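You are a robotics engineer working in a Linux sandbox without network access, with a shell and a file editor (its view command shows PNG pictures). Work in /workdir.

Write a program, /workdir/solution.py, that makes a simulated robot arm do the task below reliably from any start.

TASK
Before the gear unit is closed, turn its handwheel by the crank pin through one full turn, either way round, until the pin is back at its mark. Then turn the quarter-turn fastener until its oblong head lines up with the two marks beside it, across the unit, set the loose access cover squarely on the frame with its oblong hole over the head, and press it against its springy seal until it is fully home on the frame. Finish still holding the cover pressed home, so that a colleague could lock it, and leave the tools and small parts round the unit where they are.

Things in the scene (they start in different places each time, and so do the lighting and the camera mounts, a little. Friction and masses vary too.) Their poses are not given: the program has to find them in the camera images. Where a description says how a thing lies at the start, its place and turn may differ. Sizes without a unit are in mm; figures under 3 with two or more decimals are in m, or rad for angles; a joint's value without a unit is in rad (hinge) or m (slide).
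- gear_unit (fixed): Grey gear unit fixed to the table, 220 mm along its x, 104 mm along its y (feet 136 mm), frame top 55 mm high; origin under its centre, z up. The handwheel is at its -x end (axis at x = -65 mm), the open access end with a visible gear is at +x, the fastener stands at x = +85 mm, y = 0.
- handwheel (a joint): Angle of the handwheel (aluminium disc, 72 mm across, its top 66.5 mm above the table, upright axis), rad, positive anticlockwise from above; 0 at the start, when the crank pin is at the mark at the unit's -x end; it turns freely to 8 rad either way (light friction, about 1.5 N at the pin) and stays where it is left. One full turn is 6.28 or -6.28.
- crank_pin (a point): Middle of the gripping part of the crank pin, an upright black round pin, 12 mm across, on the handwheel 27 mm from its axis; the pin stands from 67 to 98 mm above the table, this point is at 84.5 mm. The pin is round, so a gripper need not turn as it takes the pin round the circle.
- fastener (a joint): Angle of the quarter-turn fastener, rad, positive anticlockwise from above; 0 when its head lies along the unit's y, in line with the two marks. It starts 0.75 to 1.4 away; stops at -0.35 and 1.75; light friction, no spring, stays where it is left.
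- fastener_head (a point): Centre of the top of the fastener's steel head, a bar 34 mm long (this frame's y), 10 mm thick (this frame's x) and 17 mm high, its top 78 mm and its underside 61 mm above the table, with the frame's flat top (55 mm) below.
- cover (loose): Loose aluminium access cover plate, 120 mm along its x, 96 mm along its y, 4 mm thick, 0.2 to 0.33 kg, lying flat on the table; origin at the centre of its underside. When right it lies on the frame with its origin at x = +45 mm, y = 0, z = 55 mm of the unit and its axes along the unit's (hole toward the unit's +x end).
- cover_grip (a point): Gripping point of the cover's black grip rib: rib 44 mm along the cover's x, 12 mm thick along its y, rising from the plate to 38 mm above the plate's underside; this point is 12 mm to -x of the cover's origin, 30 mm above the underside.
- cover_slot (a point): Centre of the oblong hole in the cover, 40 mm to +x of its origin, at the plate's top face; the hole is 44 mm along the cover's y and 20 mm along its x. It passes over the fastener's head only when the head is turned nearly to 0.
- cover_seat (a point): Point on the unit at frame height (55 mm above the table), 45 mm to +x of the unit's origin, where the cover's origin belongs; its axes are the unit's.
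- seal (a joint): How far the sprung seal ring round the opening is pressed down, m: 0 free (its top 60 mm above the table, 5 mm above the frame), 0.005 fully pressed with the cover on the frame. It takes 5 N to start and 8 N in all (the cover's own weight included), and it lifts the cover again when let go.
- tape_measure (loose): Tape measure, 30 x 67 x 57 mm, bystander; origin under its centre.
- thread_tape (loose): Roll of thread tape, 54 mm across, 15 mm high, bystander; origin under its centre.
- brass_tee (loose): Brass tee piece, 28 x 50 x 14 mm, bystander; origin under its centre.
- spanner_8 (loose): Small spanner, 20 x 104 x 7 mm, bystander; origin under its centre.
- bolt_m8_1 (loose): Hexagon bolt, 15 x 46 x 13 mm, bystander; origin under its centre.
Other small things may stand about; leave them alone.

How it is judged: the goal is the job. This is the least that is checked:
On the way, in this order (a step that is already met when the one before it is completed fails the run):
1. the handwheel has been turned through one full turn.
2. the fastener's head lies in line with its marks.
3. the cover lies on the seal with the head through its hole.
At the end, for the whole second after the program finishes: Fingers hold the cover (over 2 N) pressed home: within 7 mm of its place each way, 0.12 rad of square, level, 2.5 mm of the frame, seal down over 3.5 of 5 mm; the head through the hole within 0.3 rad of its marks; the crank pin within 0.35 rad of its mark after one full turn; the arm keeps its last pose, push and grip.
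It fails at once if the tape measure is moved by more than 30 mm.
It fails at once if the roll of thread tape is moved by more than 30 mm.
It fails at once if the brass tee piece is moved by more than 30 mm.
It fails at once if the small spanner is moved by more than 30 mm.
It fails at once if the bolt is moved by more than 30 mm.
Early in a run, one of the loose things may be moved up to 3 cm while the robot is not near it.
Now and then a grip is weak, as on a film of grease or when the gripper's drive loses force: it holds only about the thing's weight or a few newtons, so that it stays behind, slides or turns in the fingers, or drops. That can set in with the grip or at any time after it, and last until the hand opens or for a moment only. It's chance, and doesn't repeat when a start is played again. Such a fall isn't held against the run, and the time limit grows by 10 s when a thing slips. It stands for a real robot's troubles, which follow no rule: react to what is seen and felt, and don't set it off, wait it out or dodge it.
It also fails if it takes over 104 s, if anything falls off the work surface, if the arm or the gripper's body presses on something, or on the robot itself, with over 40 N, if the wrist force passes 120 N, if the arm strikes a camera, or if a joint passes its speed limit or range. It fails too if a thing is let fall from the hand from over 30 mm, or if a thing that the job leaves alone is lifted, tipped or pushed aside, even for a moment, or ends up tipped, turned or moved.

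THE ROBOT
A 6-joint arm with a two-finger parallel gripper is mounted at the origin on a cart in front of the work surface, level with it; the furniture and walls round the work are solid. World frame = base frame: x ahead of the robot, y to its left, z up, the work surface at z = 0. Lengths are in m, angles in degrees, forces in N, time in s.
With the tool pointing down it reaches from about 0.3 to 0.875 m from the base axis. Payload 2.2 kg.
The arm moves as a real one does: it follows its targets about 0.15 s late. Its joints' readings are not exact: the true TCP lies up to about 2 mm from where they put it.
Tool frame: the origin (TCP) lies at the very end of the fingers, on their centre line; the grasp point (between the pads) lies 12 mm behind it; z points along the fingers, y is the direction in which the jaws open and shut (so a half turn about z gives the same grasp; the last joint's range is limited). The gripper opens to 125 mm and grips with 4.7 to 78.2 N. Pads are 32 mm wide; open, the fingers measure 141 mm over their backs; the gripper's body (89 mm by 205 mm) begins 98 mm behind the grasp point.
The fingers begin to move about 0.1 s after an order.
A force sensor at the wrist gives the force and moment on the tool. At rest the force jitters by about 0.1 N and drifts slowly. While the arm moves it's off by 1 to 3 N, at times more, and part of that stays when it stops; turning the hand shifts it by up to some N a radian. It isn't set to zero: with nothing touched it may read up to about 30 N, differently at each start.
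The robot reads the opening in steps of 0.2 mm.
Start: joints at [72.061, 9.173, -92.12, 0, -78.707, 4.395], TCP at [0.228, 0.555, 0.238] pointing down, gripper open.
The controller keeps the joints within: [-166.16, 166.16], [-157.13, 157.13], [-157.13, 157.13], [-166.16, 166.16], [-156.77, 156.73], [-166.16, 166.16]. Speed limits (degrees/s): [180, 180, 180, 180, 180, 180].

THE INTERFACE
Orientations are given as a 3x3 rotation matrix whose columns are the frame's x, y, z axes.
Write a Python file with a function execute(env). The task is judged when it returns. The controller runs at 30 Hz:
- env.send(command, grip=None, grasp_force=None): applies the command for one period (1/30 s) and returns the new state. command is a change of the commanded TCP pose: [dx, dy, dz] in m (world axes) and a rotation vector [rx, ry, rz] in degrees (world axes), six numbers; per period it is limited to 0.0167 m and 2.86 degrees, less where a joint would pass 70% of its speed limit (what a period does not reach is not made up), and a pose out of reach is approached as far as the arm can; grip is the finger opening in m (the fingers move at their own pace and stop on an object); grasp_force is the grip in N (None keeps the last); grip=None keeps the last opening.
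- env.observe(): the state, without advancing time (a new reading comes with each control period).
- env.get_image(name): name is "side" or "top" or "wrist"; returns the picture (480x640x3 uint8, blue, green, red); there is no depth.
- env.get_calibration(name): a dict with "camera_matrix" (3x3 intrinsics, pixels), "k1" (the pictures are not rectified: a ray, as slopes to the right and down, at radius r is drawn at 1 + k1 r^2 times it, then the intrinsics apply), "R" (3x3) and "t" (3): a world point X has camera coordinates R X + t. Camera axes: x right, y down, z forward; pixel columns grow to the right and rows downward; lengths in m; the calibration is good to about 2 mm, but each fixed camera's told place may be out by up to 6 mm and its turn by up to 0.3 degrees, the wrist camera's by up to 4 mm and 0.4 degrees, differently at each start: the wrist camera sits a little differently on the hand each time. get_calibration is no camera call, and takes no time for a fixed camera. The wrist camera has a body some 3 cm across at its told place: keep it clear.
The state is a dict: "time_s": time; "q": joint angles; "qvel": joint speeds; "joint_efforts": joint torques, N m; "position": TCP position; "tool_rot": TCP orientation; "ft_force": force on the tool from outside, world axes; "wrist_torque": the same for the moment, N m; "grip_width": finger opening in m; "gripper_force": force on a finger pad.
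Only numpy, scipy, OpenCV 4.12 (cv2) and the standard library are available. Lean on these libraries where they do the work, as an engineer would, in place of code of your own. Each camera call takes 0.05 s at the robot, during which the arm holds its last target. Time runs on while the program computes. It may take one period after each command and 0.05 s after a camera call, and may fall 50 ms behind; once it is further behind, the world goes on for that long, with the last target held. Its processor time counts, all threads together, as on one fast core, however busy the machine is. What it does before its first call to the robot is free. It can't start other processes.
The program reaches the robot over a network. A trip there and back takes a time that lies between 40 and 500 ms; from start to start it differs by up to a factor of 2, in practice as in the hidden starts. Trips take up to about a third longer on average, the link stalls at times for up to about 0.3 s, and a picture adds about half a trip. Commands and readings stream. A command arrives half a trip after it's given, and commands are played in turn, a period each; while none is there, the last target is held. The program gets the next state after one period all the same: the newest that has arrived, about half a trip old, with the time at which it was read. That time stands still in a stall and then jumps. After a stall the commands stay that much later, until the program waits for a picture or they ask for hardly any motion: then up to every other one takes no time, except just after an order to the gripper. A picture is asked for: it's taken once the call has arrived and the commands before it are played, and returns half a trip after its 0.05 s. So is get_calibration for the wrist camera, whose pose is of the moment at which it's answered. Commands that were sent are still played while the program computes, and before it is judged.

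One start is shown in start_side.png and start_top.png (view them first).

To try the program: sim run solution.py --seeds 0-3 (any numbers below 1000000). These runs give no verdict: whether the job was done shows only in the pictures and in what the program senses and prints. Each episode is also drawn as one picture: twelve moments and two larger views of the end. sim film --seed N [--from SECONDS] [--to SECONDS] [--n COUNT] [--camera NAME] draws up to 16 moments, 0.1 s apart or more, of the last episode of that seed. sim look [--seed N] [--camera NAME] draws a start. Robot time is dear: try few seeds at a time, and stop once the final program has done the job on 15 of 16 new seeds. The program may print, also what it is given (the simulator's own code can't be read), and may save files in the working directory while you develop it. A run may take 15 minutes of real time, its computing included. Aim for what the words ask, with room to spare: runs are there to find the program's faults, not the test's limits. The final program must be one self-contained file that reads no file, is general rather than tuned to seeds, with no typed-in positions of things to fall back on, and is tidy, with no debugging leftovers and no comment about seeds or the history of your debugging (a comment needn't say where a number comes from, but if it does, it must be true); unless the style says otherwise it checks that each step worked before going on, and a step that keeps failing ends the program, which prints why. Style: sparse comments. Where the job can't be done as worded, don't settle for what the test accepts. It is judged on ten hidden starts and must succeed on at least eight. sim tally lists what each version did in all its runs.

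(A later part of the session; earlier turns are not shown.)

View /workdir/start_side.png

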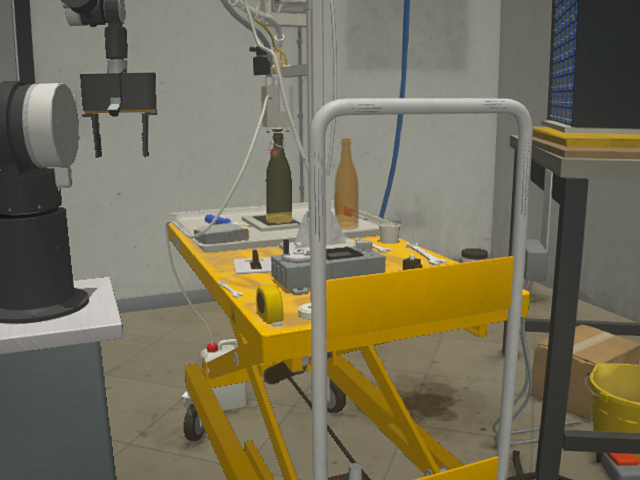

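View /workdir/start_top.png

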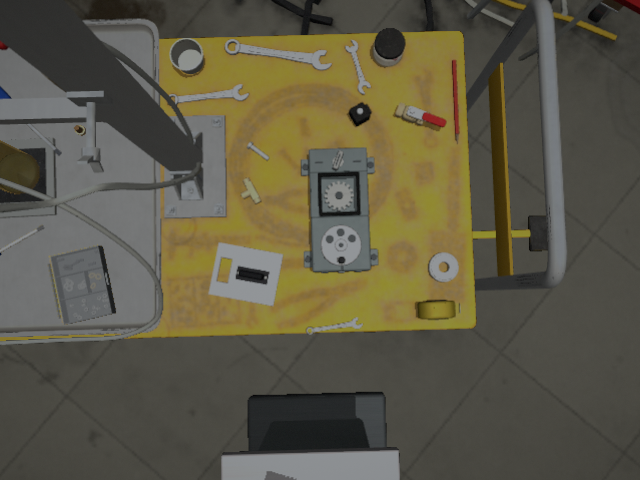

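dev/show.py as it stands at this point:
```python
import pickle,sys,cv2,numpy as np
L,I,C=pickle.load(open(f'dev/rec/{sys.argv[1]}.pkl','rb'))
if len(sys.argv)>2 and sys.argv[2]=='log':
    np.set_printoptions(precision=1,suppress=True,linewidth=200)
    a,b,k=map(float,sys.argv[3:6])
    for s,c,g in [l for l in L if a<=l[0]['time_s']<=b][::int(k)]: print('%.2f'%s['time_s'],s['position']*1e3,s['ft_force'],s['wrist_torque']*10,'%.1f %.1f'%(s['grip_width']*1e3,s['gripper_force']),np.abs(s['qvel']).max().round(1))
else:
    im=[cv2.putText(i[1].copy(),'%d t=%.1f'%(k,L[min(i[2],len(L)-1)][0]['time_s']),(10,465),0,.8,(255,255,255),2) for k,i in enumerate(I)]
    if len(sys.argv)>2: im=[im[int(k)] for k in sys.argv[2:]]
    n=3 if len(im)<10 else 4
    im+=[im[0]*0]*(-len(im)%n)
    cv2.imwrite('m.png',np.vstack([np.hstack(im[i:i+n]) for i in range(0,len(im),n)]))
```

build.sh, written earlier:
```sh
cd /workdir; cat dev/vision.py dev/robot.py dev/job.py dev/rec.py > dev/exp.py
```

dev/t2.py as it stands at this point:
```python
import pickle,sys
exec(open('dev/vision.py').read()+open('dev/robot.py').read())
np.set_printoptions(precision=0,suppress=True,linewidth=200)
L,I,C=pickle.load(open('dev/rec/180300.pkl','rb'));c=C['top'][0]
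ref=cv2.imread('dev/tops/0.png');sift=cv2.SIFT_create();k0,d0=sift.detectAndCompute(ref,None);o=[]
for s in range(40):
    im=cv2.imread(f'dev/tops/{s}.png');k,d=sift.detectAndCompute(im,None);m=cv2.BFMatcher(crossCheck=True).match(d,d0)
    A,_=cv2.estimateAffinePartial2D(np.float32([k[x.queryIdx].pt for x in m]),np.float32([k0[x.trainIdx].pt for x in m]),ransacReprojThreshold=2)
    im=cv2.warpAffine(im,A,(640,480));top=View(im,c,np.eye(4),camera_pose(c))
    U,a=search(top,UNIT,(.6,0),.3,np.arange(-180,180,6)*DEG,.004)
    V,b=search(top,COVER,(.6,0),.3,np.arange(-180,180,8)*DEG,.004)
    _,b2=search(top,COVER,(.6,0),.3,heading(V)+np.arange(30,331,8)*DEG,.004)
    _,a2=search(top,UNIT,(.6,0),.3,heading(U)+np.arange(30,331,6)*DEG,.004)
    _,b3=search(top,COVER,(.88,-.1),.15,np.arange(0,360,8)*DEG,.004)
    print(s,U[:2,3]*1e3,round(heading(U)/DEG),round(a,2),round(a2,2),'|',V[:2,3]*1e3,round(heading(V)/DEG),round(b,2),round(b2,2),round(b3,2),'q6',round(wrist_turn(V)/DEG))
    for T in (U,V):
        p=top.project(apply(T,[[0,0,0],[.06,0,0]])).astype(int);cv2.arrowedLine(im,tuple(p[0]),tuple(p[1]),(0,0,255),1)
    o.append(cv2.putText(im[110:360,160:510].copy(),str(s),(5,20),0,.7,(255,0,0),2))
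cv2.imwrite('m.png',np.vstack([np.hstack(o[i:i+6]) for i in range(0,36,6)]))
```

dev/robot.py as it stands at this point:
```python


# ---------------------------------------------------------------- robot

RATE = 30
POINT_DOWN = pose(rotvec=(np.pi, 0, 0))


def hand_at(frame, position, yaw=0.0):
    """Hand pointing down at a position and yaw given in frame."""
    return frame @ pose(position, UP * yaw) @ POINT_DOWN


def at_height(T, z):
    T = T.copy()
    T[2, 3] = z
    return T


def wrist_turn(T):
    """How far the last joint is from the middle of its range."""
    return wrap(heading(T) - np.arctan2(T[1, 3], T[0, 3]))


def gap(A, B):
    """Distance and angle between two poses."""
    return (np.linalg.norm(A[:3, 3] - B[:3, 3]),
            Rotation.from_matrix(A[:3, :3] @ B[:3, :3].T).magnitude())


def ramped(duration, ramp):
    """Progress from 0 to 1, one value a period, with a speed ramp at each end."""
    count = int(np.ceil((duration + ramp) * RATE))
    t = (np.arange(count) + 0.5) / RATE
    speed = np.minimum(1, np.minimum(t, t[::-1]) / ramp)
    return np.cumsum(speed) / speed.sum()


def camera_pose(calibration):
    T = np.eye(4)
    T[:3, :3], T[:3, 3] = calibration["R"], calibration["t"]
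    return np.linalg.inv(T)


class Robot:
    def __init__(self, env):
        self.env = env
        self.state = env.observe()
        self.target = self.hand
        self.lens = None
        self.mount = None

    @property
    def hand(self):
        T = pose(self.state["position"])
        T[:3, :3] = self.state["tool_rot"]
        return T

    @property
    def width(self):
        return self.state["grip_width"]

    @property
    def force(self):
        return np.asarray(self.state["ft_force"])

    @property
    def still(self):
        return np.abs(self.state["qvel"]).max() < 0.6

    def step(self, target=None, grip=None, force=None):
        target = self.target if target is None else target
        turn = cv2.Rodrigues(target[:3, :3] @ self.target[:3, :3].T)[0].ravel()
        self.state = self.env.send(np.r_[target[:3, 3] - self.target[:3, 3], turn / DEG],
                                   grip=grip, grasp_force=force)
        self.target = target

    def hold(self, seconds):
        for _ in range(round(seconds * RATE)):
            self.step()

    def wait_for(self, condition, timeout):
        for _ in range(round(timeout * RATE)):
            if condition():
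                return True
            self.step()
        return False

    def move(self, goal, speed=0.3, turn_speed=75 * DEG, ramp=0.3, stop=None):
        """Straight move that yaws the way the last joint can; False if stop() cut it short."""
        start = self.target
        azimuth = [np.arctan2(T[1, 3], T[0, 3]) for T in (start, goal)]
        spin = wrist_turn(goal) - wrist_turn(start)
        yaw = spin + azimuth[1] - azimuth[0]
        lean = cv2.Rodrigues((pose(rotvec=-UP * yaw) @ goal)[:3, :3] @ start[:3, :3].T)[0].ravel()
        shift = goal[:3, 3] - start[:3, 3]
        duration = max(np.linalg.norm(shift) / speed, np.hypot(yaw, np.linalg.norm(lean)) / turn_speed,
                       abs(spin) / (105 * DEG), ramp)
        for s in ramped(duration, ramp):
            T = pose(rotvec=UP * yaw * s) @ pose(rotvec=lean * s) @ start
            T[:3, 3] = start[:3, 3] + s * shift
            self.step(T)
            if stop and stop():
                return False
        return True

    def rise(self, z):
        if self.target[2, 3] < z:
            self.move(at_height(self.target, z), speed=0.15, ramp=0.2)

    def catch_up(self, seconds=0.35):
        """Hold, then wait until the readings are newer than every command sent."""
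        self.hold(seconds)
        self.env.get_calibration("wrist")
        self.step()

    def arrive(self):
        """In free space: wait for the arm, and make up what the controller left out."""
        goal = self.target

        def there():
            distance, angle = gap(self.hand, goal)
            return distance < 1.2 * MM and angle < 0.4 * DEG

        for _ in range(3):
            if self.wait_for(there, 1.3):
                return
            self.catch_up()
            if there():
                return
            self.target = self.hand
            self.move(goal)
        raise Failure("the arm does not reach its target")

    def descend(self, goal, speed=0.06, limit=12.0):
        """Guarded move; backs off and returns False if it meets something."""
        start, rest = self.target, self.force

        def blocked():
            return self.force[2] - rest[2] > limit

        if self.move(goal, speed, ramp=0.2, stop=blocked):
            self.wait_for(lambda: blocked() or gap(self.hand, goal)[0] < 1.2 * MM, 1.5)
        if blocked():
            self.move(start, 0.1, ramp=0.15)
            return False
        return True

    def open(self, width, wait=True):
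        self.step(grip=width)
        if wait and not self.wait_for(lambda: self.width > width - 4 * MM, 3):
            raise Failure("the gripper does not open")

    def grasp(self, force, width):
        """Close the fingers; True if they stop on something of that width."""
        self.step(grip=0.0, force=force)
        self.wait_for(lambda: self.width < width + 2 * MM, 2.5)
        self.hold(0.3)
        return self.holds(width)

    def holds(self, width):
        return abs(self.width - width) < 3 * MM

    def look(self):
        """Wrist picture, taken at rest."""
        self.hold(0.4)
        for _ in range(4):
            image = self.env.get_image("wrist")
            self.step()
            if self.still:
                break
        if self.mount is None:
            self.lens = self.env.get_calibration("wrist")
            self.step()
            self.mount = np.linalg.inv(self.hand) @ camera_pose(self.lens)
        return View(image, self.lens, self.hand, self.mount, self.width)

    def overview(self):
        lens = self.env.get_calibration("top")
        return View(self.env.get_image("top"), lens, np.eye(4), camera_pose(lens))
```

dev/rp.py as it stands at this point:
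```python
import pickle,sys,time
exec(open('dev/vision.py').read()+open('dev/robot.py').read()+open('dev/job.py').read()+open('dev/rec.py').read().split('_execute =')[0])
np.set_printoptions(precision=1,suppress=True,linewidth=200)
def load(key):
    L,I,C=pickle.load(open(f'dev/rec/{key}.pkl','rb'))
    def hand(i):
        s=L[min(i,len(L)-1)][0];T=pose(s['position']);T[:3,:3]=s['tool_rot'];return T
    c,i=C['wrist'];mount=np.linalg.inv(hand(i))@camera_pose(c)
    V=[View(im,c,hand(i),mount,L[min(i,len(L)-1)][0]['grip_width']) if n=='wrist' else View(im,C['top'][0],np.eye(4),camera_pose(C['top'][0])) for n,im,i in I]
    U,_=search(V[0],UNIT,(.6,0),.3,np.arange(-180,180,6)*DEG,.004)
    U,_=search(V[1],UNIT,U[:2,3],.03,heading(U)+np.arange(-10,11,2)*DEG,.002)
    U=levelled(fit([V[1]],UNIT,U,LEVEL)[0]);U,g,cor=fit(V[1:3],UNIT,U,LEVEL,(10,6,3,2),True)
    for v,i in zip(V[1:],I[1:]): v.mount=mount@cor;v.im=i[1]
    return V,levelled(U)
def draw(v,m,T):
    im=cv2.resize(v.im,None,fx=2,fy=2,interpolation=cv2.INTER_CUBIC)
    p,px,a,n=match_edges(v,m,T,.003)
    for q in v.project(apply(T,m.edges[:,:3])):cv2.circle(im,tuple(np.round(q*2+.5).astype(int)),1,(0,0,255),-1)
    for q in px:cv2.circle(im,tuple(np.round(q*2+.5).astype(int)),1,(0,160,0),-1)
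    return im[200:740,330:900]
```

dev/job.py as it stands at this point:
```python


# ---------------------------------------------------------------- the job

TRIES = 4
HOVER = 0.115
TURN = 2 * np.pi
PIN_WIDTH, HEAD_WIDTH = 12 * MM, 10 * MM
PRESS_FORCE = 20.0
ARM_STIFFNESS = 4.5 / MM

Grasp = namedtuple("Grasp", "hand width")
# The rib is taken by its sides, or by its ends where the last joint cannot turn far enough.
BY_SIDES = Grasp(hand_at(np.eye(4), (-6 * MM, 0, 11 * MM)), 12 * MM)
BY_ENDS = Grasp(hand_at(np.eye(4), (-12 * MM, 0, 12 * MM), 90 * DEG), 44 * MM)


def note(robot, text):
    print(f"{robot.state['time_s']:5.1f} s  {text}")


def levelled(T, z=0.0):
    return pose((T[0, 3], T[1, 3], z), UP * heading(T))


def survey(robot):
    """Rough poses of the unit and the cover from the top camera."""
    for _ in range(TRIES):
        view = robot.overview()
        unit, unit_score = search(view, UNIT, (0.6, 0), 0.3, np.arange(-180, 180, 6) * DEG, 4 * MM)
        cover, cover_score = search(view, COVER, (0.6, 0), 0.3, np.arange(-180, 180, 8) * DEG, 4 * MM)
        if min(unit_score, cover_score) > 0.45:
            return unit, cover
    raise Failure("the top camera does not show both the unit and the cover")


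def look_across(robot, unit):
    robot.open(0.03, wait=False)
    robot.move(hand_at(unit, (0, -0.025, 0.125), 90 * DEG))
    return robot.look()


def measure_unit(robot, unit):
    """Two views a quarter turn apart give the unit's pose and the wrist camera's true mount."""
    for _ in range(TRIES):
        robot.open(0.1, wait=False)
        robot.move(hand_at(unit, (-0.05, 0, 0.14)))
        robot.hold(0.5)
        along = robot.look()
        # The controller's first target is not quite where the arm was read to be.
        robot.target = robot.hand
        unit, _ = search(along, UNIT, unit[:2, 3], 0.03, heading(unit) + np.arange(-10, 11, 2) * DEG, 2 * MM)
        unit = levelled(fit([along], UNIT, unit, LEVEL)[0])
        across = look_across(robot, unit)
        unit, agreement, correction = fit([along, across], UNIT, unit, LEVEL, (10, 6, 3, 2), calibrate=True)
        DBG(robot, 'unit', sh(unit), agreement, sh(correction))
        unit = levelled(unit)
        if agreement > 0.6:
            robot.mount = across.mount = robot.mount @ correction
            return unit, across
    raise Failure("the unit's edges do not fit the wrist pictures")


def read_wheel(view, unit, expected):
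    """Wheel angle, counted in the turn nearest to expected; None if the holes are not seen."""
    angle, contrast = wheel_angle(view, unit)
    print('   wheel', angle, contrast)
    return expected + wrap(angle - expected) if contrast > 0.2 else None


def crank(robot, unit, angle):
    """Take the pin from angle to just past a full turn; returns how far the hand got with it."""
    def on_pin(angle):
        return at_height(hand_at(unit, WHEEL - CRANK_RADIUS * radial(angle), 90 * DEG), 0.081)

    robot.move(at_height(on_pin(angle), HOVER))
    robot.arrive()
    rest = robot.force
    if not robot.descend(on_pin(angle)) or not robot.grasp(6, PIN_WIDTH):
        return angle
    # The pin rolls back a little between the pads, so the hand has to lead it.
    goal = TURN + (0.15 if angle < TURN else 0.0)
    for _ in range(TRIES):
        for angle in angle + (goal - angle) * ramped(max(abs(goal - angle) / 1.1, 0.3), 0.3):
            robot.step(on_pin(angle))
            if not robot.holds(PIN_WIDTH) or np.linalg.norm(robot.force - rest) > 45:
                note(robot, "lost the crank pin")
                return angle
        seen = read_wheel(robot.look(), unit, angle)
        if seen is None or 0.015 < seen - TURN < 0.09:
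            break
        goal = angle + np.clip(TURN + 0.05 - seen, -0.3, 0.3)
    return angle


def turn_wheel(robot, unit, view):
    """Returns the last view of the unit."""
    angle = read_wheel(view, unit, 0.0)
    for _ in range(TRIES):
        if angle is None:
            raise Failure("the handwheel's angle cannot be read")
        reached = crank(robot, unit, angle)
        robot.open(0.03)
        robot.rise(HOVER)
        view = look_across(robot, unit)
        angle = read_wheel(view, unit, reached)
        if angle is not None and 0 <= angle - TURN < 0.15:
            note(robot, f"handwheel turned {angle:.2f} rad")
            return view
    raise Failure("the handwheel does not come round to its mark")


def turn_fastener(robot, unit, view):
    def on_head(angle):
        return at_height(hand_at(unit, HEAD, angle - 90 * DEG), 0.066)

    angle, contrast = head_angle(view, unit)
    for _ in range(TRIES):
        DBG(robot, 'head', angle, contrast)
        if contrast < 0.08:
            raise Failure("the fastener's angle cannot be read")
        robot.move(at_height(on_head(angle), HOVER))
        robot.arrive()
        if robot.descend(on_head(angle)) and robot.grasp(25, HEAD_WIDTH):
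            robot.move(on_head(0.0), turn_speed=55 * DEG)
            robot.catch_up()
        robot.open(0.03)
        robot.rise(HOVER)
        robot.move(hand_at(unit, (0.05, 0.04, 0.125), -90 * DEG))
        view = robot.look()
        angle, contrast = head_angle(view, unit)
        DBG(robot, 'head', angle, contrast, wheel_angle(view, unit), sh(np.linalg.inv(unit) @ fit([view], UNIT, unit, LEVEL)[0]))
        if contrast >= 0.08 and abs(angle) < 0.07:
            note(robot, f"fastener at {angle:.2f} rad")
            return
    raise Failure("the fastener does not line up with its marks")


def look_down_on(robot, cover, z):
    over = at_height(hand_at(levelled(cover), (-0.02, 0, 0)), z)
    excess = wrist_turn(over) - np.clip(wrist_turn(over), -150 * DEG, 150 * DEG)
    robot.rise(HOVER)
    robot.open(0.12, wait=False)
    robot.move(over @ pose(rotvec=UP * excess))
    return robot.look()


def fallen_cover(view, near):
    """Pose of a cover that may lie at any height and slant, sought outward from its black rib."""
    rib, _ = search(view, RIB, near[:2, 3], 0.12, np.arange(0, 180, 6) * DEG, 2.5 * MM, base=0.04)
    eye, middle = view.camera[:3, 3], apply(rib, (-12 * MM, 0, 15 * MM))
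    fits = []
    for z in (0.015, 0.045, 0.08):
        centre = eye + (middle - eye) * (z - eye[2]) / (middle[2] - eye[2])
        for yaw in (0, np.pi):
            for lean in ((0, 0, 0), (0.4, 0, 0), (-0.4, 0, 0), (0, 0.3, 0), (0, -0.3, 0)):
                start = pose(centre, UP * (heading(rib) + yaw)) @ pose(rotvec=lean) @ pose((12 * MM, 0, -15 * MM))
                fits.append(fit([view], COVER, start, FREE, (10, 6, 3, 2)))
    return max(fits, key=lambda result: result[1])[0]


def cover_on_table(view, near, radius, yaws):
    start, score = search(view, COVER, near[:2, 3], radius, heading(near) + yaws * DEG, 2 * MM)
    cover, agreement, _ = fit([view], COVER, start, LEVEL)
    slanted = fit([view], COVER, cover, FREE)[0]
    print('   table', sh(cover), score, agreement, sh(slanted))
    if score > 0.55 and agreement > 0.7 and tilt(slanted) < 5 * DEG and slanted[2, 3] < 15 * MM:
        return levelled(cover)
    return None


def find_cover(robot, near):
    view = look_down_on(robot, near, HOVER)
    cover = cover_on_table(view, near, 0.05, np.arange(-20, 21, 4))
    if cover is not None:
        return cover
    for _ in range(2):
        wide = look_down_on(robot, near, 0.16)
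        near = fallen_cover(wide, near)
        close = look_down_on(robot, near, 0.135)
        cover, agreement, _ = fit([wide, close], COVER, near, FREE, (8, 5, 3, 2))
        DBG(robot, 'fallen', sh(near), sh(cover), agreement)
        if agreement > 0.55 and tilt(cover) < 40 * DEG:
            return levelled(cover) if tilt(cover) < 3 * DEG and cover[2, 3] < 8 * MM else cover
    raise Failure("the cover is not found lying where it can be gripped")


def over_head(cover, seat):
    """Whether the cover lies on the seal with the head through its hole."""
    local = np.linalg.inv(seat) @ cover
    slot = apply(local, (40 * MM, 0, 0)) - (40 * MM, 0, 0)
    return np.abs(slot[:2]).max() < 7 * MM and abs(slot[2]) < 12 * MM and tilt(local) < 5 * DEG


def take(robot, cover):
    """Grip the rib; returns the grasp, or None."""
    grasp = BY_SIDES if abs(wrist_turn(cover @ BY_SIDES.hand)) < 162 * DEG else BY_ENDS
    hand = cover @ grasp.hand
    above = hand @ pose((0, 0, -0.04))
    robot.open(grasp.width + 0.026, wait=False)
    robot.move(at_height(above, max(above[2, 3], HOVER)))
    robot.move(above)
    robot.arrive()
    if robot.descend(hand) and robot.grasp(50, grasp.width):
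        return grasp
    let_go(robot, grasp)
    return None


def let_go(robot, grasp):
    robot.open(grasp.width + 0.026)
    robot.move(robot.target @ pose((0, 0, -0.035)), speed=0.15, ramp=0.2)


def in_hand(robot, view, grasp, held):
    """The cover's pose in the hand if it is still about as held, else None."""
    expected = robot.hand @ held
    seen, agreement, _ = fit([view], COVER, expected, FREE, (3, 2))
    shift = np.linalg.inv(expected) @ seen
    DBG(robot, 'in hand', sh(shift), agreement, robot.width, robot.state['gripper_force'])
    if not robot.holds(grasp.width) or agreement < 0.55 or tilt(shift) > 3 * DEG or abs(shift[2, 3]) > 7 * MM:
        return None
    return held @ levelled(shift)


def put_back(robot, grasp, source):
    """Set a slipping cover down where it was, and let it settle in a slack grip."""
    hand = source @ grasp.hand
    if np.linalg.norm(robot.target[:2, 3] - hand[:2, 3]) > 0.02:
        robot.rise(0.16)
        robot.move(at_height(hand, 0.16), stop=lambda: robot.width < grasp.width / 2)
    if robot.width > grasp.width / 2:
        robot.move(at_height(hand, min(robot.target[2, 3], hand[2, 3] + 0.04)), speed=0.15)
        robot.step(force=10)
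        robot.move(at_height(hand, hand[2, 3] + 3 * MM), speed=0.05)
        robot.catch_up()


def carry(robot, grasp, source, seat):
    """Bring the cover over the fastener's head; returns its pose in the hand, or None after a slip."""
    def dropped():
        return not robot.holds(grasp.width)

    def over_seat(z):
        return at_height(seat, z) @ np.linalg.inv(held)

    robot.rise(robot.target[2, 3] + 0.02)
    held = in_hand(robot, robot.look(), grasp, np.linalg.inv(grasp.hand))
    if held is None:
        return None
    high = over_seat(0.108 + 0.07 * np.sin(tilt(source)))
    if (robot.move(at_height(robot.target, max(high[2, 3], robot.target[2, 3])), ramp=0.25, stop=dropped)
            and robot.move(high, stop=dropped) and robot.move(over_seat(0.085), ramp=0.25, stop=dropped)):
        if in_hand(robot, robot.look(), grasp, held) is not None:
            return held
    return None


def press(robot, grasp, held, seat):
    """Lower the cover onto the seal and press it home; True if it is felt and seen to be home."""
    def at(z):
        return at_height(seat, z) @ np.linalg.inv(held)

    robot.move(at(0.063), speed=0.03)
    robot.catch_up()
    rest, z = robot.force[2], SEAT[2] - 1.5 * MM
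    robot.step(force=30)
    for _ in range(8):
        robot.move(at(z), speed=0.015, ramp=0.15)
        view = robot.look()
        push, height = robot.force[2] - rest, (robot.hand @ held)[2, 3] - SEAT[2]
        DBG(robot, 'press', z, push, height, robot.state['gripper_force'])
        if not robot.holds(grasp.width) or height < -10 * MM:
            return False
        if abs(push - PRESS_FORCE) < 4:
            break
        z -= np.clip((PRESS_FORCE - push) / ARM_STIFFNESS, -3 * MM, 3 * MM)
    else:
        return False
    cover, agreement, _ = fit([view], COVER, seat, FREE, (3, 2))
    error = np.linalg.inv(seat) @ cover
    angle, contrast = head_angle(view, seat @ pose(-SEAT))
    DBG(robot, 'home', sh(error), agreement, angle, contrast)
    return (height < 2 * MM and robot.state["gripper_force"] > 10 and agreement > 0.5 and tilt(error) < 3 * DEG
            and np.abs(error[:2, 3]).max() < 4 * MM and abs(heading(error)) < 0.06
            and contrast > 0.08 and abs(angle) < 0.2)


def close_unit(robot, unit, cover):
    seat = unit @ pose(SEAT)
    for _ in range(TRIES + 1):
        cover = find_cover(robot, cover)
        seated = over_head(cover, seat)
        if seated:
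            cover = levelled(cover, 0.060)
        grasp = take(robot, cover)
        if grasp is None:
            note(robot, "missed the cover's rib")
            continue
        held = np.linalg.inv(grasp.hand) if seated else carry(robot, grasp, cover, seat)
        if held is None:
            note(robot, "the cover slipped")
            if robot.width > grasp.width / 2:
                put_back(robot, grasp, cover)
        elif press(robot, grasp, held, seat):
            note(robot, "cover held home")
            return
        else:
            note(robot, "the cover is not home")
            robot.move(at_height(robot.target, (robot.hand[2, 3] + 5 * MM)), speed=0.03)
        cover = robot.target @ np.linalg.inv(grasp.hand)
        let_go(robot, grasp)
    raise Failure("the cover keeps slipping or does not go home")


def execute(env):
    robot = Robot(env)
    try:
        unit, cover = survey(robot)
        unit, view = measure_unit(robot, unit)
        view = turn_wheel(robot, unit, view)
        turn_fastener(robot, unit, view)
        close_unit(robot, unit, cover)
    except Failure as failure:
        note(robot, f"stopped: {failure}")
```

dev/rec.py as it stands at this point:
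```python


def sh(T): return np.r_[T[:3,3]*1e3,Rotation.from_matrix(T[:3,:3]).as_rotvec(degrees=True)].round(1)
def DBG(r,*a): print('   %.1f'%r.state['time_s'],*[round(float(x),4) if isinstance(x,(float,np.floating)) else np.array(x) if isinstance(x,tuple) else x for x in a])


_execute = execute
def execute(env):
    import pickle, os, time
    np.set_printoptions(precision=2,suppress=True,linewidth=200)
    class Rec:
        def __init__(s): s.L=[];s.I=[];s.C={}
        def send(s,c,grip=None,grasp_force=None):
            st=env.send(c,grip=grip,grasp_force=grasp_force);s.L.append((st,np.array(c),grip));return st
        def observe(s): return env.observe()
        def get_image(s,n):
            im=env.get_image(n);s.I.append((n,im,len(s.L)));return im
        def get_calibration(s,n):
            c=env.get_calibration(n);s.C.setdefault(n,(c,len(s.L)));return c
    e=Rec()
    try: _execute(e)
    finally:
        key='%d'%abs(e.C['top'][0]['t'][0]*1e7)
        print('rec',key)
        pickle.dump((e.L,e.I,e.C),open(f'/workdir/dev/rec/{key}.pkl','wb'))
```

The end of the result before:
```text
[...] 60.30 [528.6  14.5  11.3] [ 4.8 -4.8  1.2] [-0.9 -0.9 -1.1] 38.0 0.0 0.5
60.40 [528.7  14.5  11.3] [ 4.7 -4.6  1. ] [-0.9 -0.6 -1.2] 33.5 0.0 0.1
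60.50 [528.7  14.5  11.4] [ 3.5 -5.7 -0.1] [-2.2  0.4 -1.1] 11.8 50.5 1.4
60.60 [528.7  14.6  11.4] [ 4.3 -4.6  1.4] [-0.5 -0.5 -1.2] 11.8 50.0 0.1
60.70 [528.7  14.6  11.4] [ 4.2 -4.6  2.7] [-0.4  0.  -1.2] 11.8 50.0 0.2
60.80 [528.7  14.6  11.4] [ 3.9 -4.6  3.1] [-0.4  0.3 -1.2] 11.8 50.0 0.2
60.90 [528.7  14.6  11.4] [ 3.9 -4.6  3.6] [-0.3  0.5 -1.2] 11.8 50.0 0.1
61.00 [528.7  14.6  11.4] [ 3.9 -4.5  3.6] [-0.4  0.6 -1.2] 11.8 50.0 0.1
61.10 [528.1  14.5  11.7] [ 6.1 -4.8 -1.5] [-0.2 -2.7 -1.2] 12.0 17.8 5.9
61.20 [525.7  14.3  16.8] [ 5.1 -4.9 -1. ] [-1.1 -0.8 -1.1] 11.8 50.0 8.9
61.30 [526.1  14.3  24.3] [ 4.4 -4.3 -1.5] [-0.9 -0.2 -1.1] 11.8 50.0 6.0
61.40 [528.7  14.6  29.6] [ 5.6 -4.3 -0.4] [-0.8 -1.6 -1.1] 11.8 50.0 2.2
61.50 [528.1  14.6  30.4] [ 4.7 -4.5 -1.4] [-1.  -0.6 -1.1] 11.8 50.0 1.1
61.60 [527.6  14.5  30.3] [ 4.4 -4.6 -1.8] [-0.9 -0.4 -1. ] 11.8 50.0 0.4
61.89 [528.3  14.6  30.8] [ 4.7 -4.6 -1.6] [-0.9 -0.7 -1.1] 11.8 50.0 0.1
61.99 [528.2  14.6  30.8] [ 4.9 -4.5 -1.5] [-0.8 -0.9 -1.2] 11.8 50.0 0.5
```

```bash
cd /workdir; python3 - <<'E'
s=open('dev/robot.py').read()
s=s.replace('''def wrist_turn(T):
    """How far the last joint is from the middle of its range."""
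    return wrap(heading(T) - np.arctan2(T[1, 3], T[0, 3]))
''','''def base_turn(T):
    """Angle of the first joint for a hand pointing down."""
    return np.arctan2(T[1, 3], T[0, 3]) + np.arcsin(ARM_OFFSET / np.hypot(T[0, 3], T[1, 3]))


def wrist_turn(T):
    """How far the last joint is from the middle of its range."""
    return wrap(heading(T) - base_turn(T))


def reachable(T):
    return abs(wrist_turn(T)) < 160 * DEG
''')
s=s.replace("RATE = 30\n","RATE = 30\nARM_OFFSET = 45 * MM\nARM_STIFFNESS = 4.5 / MM\n")
s=s.replace("        azimuth = [np.arctan2(T[1, 3], T[0, 3]) for T in (start, goal)]\n","")
s=s.replace("yaw = spin + azimuth[1] - azimuth[0]","yaw = spin + base_turn(goal) - base_turn(start)")
s=s.replace('''    @property
    def still(self):''','''    @property
    def squeeze(self):
        return self.state["gripper_force"]

    @property
    def still(self):''')
open('dev/robot.py','w').write(s)

s=open('dev/job.py').read()
a=s.index('TRIES = 4');b=s.index('def note(')
s=s[:a]+'''TRIES = 4
TURN = 2 * np.pi
HOVER = 115 * MM
PIN_WIDTH, HEAD_WIDTH = 12 * MM, 10 * MM
SEAL_TOP = 60 * MM
RIB_FOOT = 7.7 * MM
CARRY_GRIP, PRESS_FORCE = 50.0, 20.0

# The rib is taken by its sides, or by its ends where the last joint cannot turn far enough.
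# play: how the cover can move between the pads.
Grasp = namedtuple("Grasp", "hand width play")
BY_SIDES = Grasp(hand_at(np.eye(4), (-6 * MM, 0, 11 * MM)), 12 * MM,
                 np.array([15 * MM, 1 * MM, 15 * MM, 0.3 * DEG, 15 * DEG, 0.5 * DEG]))
BY_ENDS = Grasp(hand_at(np.eye(4), (-12 * MM, 0, 11 * MM), 90 * DEG), 44 * MM,
                np.array([1 * MM, 15 * MM, 15 * MM, 15 * DEG, 0.3 * DEG, 2 * DEG]))


'''+s[b:]
s=s.replace("    print('   wheel', angle, contrast)\n","    DBG(None, 'wheel', angle, contrast)\n")
a=s.index("    goal = TURN + (0.15");b=s.index("def look_down_on")
s=s[:a]+'''    goal = TURN + (0.12 if angle < TURN else -0.05)
    for _ in range(TRIES):
        for angle in angle + (goal - angle) * ramped(max(abs(goal - angle) / 1.1, 0.3), 0.3):
            robot.step(on_pin(angle))
            if not robot.holds(PIN_WIDTH) or np.linalg.norm(robot.force - rest) > 45:
                note(robot, "lost the crank pin")
                return angle
        seen = read_wheel(robot.look(), unit, angle)
        if seen is None or 0.02 < seen - TURN < 0.12:
            break
        goal = angle + np.clip(TURN + 0.06 - seen, -0.3, 0.3) - (0.06 if seen > TURN + 0.06 else 0.0)
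    return angle


def turn_wheel(robot, unit, view, expected):
    """Bring the wheel to a full turn, with the pin just over its mark; returns the last view of the unit."""
    for tries_left in range(TRIES, -1, -1):
        angle = read_wheel(view, unit, expected)
        if angle is None:
            raise Failure("the handwheel's angle cannot be read")
        if 0 <= angle - TURN < 0.16:
            note(robot, f"handwheel at {angle:.2f} rad")
            return view
        if not tries_left:
            raise Failure("the handwheel does not come round to its mark")
        expected = crank(robot, unit, angle)
        robot.open(0.03)
        robot.rise(HOVER)
        view = look_across(robot, unit)


def turn_fastener(robot, unit, view):
    def on_head(angle):
        return at_height(hand_at(unit, HEAD, angle - 90 * DEG), 67 * MM)

    for tries_left in range(TRIES, -1, -1):
        angle, contrast = head_angle(view, unit)
        DBG(robot, 'head', angle, contrast, wheel_angle(view, unit), sh(np.linalg.inv(unit) @ fit([view], UNIT, unit, LEVEL)[0]))
        if contrast < 0.08:
            raise Failure("the fastener's angle cannot be read")
        if abs(angle) < 0.07:
            note(robot, f"fastener at {angle:.2f} rad")
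            return
        if not tries_left:
            raise Failure("the fastener does not line up with its marks")
        robot.move(at_height(on_head(angle), HOVER))
        robot.arrive()
        if robot.descend(on_head(angle)) and robot.grasp(25, HEAD_WIDTH):
            robot.move(on_head(0.0), turn_speed=55 * DEG)
            robot.catch_up()
        robot.open(0.03)
        robot.rise(HOVER)
        robot.move(hand_at(unit, (0.05, 0.04, 0.125), -90 * DEG))
        view = robot.look()


def look_down_on(robot, cover, z):
    over = at_height(hand_at(levelled(cover), (-0.02, 0, 0)), z)
    excess = wrist_turn(over) - np.clip(wrist_turn(over), -150 * DEG, 150 * DEG)
    robot.rise(min(z, 0.135))
    robot.open(0.12, wait=False)
    robot.move(over @ pose(rotvec=UP * excess))
    return robot.look()


def lying_level(view, start, z):
    """The cover's pose if it lies level at height z close to start, else None."""
    cover, agreement, _ = fit([view], COVER, levelled(start, z), LEVEL, (6, 3, 2))
    free = fit([view], COVER, cover, FREE, (3, 2))[0]
    DBG(None, 'level', z, sh(cover), agreement, sh(free))
    if agreement > 0.6 and tilt(free) < 6 * DEG and abs(free[2, 3] - z) < 9 * MM:
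        return levelled(cover, z)
    return None


def lying_on_seal(view, seat):
    cover = lying_level(view, seat, SEAL_TOP)
    if cover is not None and gap(cover, at_height(seat, SEAL_TOP))[0] < 7 * MM and gap(cover, seat)[1] < 0.25:
        return cover
    return None


def lying_anyhow(view, near):
    """Pose of a cover at any height and slant, sought outward from its black rib."""
    rib, _ = search(view, RIB, near[:2, 3], 0.14, np.arange(0, 180, 6) * DEG, 2.5 * MM, base=0.04)
    middle = np.array([-12, 0, 15]) * MM
    eye, seen = view.camera[:3, 3], apply(rib, middle)
    fits = []
    for z in (0.015, 0.045, 0.08):
        centre = eye + (seen - eye) * (z - eye[2]) / (seen[2] - eye[2])
        for yaw in (0, np.pi):
            for lean in ((0, 0, 0), (0.4, 0, 0), (-0.4, 0, 0), (0, 0.3, 0), (0, -0.3, 0)):
                start = pose(centre, UP * (heading(rib) + yaw)) @ pose(rotvec=lean) @ pose(-middle)
                fits.append(fit([view], COVER, start, FREE, (10, 6, 3, 2)))
    return max(fits, key=lambda result: result[1])[0]


def find_cover(robot, near, seat):
    """The cover's pose and how it lies: on the "table", on the "seal", or "askew"."""
    view = look_down_on(robot, near, HOVER if near[2, 3] < 0.03 else 0.135)
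    start, score = search(view, COVER, near[:2, 3], 0.05, heading(near) + np.arange(-20, 21, 4) * DEG, 2 * MM)
    DBG(robot, 'search', sh(start), score)
    if score > 0.55 and (cover := lying_level(view, start, 0.0)) is not None:
        return cover, "table"
    if (cover := lying_on_seal(view, seat)) is not None:
        return cover, "seal"
    for _ in range(2):
        wide = look_down_on(robot, near, 0.17)
        rough = lying_anyhow(wide, near)
        view = look_down_on(robot, rough, 0.135)
        found, agreement, _ = fit([wide, view], COVER, rough, FREE, (8, 5, 3, 2))
        DBG(robot, 'fallen', sh(rough), sh(found), agreement)
        if agreement > 0.55 and tilt(found) < 40 * DEG:
            if (cover := lying_level(view, found, 0.0)) is not None:
                return cover, "table"
            if (cover := lying_on_seal(view, seat)) is not None:
                return cover, "seal"
            return found, "askew"
        near = rough
    raise Failure("the cover is not found lying where it can be gripped")


def take(robot, cover):
    """Grip the rib; returns the grasp, or None."""
    grasp = BY_SIDES if reachable(cover @ BY_SIDES.hand) else BY_ENDS
    hand = cover @ grasp.hand
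    above = hand @ pose((0, 0, -0.04))
    robot.open(grasp.width + 0.026, wait=False)
    robot.move(at_height(above, max(above[2, 3], robot.target[2, 3])))
    robot.move(above)
    robot.arrive()
    if robot.descend(hand) and robot.grasp(CARRY_GRIP, grasp.width):
        return grasp
    let_go(robot, grasp)
    return None


def dropped(robot, grasp):
    return robot.width < grasp.width / 2


def let_go(robot, grasp):
    # Shut fingers may be resting on the rib; opening there would drag the cover.
    if not dropped(robot, grasp):
        robot.open(grasp.width + 0.026)
    robot.move(robot.target @ pose((0, 0, -0.035)), speed=0.15, ramp=0.2)


def in_hand(robot, grasp):
    """How the cover has moved from where it was gripped, or None if it is not seen in the hand."""
    view = robot.look()
    gripped = robot.hand @ np.linalg.inv(grasp.hand)
    seen, agreement, _ = fit([view], COVER, gripped, grasp.play)
    DBG(robot, 'in hand', sh(np.linalg.inv(gripped) @ seen), agreement, robot.width, robot.squeeze)
    return np.linalg.inv(gripped) @ seen if robot.holds(grasp.width) and agreement > 0.6 else None


def slight(shift):
    return shift is not None and tilt(shift) < 4 * DEG and abs(shift[2, 3]) < 6 * MM


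def put_down(robot, grasp, spot):
    """Set the cover on a free spot of the table, however it hangs in the fingers."""
    def lost():
        return dropped(robot, grasp)

    hand = spot @ grasp.hand
    if not reachable(hand):
        hand = spot @ pose(rotvec=UP * np.pi) @ grasp.hand
    route = [(at_height(hand, hand[2, 3] + 0.02), 0.12)]
    if gap(at_height(hand, robot.target[2, 3]), robot.target) > (0.01, 0):
        route[:0] = [(at_height(robot.target, 0.16), 0.12), (at_height(hand, 0.16), 0.25)]
    if not lost() and all(robot.move(goal, speed, stop=lost) for goal, speed in route):
        robot.hold(0.2)
        robot.step(force=12)
        robot.move(at_height(hand, hand[2, 3] + MM), speed=0.04, stop=lost)
        robot.catch_up()


def lift(robot, grasp):
    """Raise the cover above everything on the table; False if it does not come along firmly."""
    def weak():
        return robot.squeeze < 0.6 * CARRY_GRIP

    robot.rise(robot.target[2, 3] + 0.02)
    return (slight(in_hand(robot, grasp)) and not weak()
            and robot.move(at_height(robot.target, 0.125), speed=0.2, stop=weak))


def carry(robot, grasp, seat):
    """Bring the cover's hole down over the head, to just above the seal; returns its shift in the hand, or None."""
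    def lost():
        return dropped(robot, grasp)

    if not (robot.move(at_height(seat @ grasp.hand, 0.125), stop=lost)
            and robot.move(at_height(seat, 87 * MM) @ grasp.hand, ramp=0.25, stop=lost)):
        return None
    shift = in_hand(robot, grasp)
    if shift is None or tilt(shift) > 20 * DEG:
        return None
    hand = np.linalg.inv(levelled(shift, shift[2, 3]) if slight(shift) else shift) @ grasp.hand
    robot.move(at_height(seat @ hand, robot.target[2, 3]), ramp=0.15)
    if not robot.descend(at_height(seat, SEAL_TOP + 3 * MM) @ hand, speed=0.03):
        return None
    return shift


def press(robot, grasp, seat):
    """Press the cover home from just above the seal; True if it is felt and seen to be there."""
    robot.catch_up()
    rest, home = robot.force[2], SEAT[2] + RIB_FOOT
    # In a slack grip the cover levels itself, and the fingertips come to bear on the rib's foot.
    robot.step(force=5)
    z = home - 0.8 * PRESS_FORCE / ARM_STIFFNESS
    for _ in range(6):
        robot.move(at_height(robot.target, z), speed=0.015, ramp=0.15)
        robot.catch_up(0.5)
        shortfall = PRESS_FORCE - (robot.force[2] - rest)
        DBG(robot, 'press', z, robot.force[2] - rest, robot.hand[2, 3] - home, robot.squeeze)
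        if abs(shortfall) < 4 or not robot.holds(grasp.width):
            break
        z -= np.clip(shortfall / ARM_STIFFNESS, -3 * MM, 3 * MM)
    robot.step(force=40)
    robot.hold(0.3)
    view = robot.look()
    push, height = robot.force[2] - rest, robot.hand[2, 3] - home
    cover, agreement, _ = fit([view], COVER, seat, LEVEL * (1, 1, 0.3, 1, 1, 1), (4, 3, 2))
    error = np.linalg.inv(seat) @ cover
    angle, contrast = head_angle(view, seat @ pose(-SEAT))
    DBG(robot, 'home', push, height, robot.squeeze, sh(error), agreement, angle, contrast)
    felt = push > 13 and abs(height) < 3 * MM and robot.holds(grasp.width) and robot.squeeze > 6
    square = agreement > 0.4 and np.abs(error[:2, 3]).max() < 4.5 * MM and abs(heading(error)) < 0.07
    if felt and square and contrast > 0.08 and abs(angle) < 0.2:
        note(robot, f"cover held home with {push:.0f} N")
        return True
    return False


def close_unit(robot, unit, cover):
    seat = unit @ pose(SEAT)
    spot, disturbed = None, False
    for _ in range(2 * TRIES):
        cover, lying = find_cover(robot, cover, seat)
        if spot is None:
            spot = levelled(cover)
        if disturbed and lying != "askew":
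            robot.rise(0.125)
            turn_fastener(robot, unit, turn_wheel(robot, unit, look_across(robot, unit), TURN))
            disturbed = False
        grasp = take(robot, cover)
        if grasp is None:
            note(robot, "missed the cover's rib")
            continue
        if lying == "askew":
            note(robot, "the cover lies askew; taking it back to the table")
            put_down(robot, grasp, spot)
            disturbed = True
        elif lying == "table" and not lift(robot, grasp):
            note(robot, "the cover slipped on lifting")
            put_down(robot, grasp, cover)
        elif lying == "table" and not slight(shift := carry(robot, grasp, seat)):
            note(robot, "the cover slipped on the way")
            if shift is None:
                put_down(robot, grasp, cover)
                disturbed = True
        else:
            if lying == "seal":
                robot.move(at_height(seat, SEAL_TOP + 2 * MM) @ grasp.hand, speed=0.02)
            if press(robot, grasp, seat):
                return
            note(robot, "the cover is not home")
            robot.move(at_height(robot.target, robot.hand[2, 3] + 6 * MM), speed=0.03)
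        cover = robot.target @ np.linalg.inv(grasp.hand)
        let_go(robot, grasp)
    raise Failure("the cover keeps slipping or does not go home")


def execute(env):
    robot = Robot(env)
    try:
        unit, cover = survey(robot)
        unit, view = measure_unit(robot, unit)
        view = turn_wheel(robot, unit, view, 0.0)
        turn_fastener(robot, unit, view)
        close_unit(robot, unit, cover)
    except Failure as failure:
        note(robot, f"stopped: {failure}")
'''
s=s.replace("if gap(at_height(hand, robot.target[2, 3]), robot.target) > (0.01, 0):","distance, angle = gap(at_height(hand, robot.target[2, 3]), robot.target)\n    if distance > 0.01 or angle > 0.1:")
open('dev/job.py','w').write(s)
r=open('dev/rec.py').read().replace("'   %.1f'%r.state['time_s']","'   %.1f'%r.state['time_s'] if r else '   '")
open('dev/rec.py','w').write(r)
E
sh dev/build.sh; sim run dev/exp.py --seeds 20-23
```

```text
seed 20: ran (43.68 s, 0.08 s of it while the program computed)
  peaks (forces smoothed over 0.04 s; joint_speed as a share of its limit): {'wrist_N': 19.84, 'joint_speed': 0.43}
  printed:
       6.5 unit [ 510.  -148.1    0.2   -0.    -0.2    0.8] 0.8229 [ 1.2 -1.1  0.6 -0.1 -0.2 -0. ]
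        wheel -0.007 0.589
        wheel 0.0969 0.5856
        wheel 0.0958 0.6
     17.9 s  handwheel at 6.38 rad
       17.9 head 1.1988 0.3546 [0.1 0.6] [ 0.5 -0.   0.7  0.  -0.1  0. ]
       25.9 head -0.0006 0.3355 [0.12 0.6 ] [ 0.6  0.1 -0.4 -0.  -0.4 -0. ]
     25.9 s  fastener at -0.00 rad
       29.6 search [524.  16.   0.   0.   0. 116.] 0.7751
        level 0.0 [523.4  17.5   3.    0.1   0.  117.5] 0.983 [523.4  17.6   3.5   0.7   0.  117.5]
       33.8 in hand [ 0.4 -0.1  0.4  0.   1.5 -0. ] 1.0 0.0118 49.999
       37.6 in hand [ 0.1 -0.1  0.3 -0.1  1.3  0. ] 0.8617 0.0118 49.9997
       41.3 press 0.0591 21.9809 -0.0 9.7563
       42.3 home 22.0516 -0.0 42.3884 [-0.2 -0.1 -0.2 -0.   0.  -0.1] 0.6782 0.0011 0.4943
     42.3 s  cover held home with 22 N
    rec 411477
seed 21: ran (41.97 s, 0.07 s of it while the program computed)
  peaks (forces smoothed over 0.04 s; joint_speed as a share of its limit): {'wrist_N': 18.42, 'joint_speed': 0.58}
  printed:
       6.1 unit [546.3 -23.4   0.1  -0.1  -0.5 -14.1] 0.9021 [ 1.3 -0.6  0.1 -0.4 -0.3 -0.1]
        wheel -0.0065 0.586
        wheel -0.0076 0.6
        wheel 0.041 0.6
        wheel 0.0475 0.5985
     18.8 s  handwheel at 6.33 rad
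       18.8 head 1.3718 0.3071 [0.05 0.6 ] [ 0.4  0.1  0.5 -0.  -0.4  0. ]
       27.0 head -0.0038 0.3194 [0.07 0.56] [ 0.2  0.1 -0.2 -0.  -0.5 -0.1]
     27.0 s  fastener at -0.00 rad
       28.8 search [486. 156.   0.   0.   0. -72.] 0.8373
        level 0.0 [485.8 156.4   0.9   0.1   0.  -71.5] 1.0 [485.8 156.3   0.7   1.   -0.1 -71.5]
       32.9 in hand [ 0.   0.   0.6 -0.   0.4  0. ] 1.0 0.0118 49.9988
       35.9 in hand [-0.4  0.1  0.7 -0.   0.6 -0. ] 0.8409 0.0118 49.999
       39.6 press 0.0591 20.8102 0.0 9.7711
       40.6 home 21.1431 0.0001 46.708 [-0.2 -0.2  0.6  0.  -0.   0. ] 0.5862 -0.0 0.4357
     40.6 s  cover held home with 21 N
    rec 511602
seed 22: ran (44.52 s, 0.07 s of it while the program computed)
  peaks (forces smoothed over 0.04 s; joint_speed as a share of its limit): {'wrist_N': 16.99, 'joint_speed': 0.42}
  printed:
       6.8 unit [ 578.1 -142.5   -0.4    0.    -0.3    5.5] 0.8798 [ 1.1 -2.8 -2.2 -0.4 -0.2 -0. ]
        wheel -0.0101 0.5995
        wheel 0.0426 0.6
        wheel 0.0332 0.5981
     18.6 s  handwheel at 6.32 rad
       18.6 head 0.7789 0.4171 [0.03 0.6 ] [ 0.6  0.3 -0.1 -0.  -0.4 -0.2]
       26.9 head 0.0038 0.4535 [0.05 0.54] [ 0.1  0.  -0.2 -0.  -0.5 -0.2]
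     26.9 s  fastener at 0.00 rad
       30.2 search [458.  64.   0.   0.   0.  92.] 0.837
        level 0.0 [457.2  64.6   0.6  -0.    0.1  90.4] 0.9886 [457.2  64.6   0.4   0.    0.6  90.3]
       34.7 in hand [ 0.9 -0.1  0.4  0.   1.4  0. ] 1.0 0.0118 49.9962
       38.1 in hand [ 0.3 -0.3 -0.5 -0.   1.6  0.2] 0.8 0.0118 49.9963
       42.1 press 0.0591 19.4547 0.0001 13.5794
       43.1 home 19.3867 0.0001 25.8665 [-0.1 -0.3  0.1  0.   0.  -0.1] 0.6092 -0.0019 0.5159
     43.1 s  cover held home with 19 N
    rec 346456
seed 23: ran (54.88 s, 0.12 s of it while the program computed)
  peaks (forces smoothed over 0.04 s; joint_speed as a share of its limit): {'wrist_N': 21.81, 'joint_speed': 0.49}
  printed:
       6.4 unit [ 554.6 -136.8    0.4   -0.1   -0.3  -13.6] 0.8923 [ 0.9 -1.4  1.5  0.1 -0.3 -0.1]
        wheel -0.0144 0.5597
        wheel -0.1077 0.6
        wheel 0.038 0.6
        wheel 0.0534 0.5852
     19.1 s  handwheel at 6.34 rad
       19.1 head 1.2201 0.3635 [0.05 0.59] [ 0.5 -0.   0.8 -0.1 -0.3  0. ]
       27.3 head -0.007 0.4037 [0.1  0.56] [ 0.4  0.6  0.2 -0.  -0.4 -0. ]
     27.3 s  fastener at -0.01 rad
       29.1 search [ 482.   76.    0.   -0.   -0. -152.] 0.8456
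        level 0.0 [ 482.4   76.2    2.     0.1   -0.  -152.5] 1.0 [ 482.4   76.2    2.     0.5   -0.3 -152.5]
       33.9 in hand [ 0.  -1.2  1.  -0.5  0.1  0.3] 0.8889 0.0437 50.0003
       38.0 in hand [-0.1 -1.3  1.7 -1.4  0.1  0.2] 0.7778 0.0437 50.0004
       41.6 press 0.0591 23.3729 0.0001 11.8589
       42.6 home 23.3263 0.0001 52.0685 [ 0.2 -0.2  0.6  0.   0.  -0.1] 0.7125 -0.4518 0.0835
     42.6 s  the cover is not home
       46.6 search [ 634.8 -138.1    0.     0.     0.    -5.7] 0.2955
        level 0.06 [ 598.3 -146.7   62.2    0.1   -0.1  -13.8] 0.8182 [ 598.4 -146.7   63.3    1.    -1.4  -13.9]
       52.5 press 0.0591 18.6402 0.0001 8.408
       53.5 home 18.4966 0.0001 41.4331 [ 0.2  0.   0.5  0.  -0.  -0.2] 0.5747 -0.0023 0.5479
     53.5 s  cover held home with 18 N
    rec 658813
seed 20 drawn, picture: /workdir/pics/film_11_20.png
seed 21 drawn, picture: /workdir/pics/film_11_21.png
seed 22 drawn, picture: /workdir/pics/film_11_22.png
seed 23 drawn, picture: /workdir/pics/film_11_23.png
4 run
```

```bash
cd /workdir; python3 dev/show.py 658813 7 8 9 10 11 12
```

View /workdir/m.png

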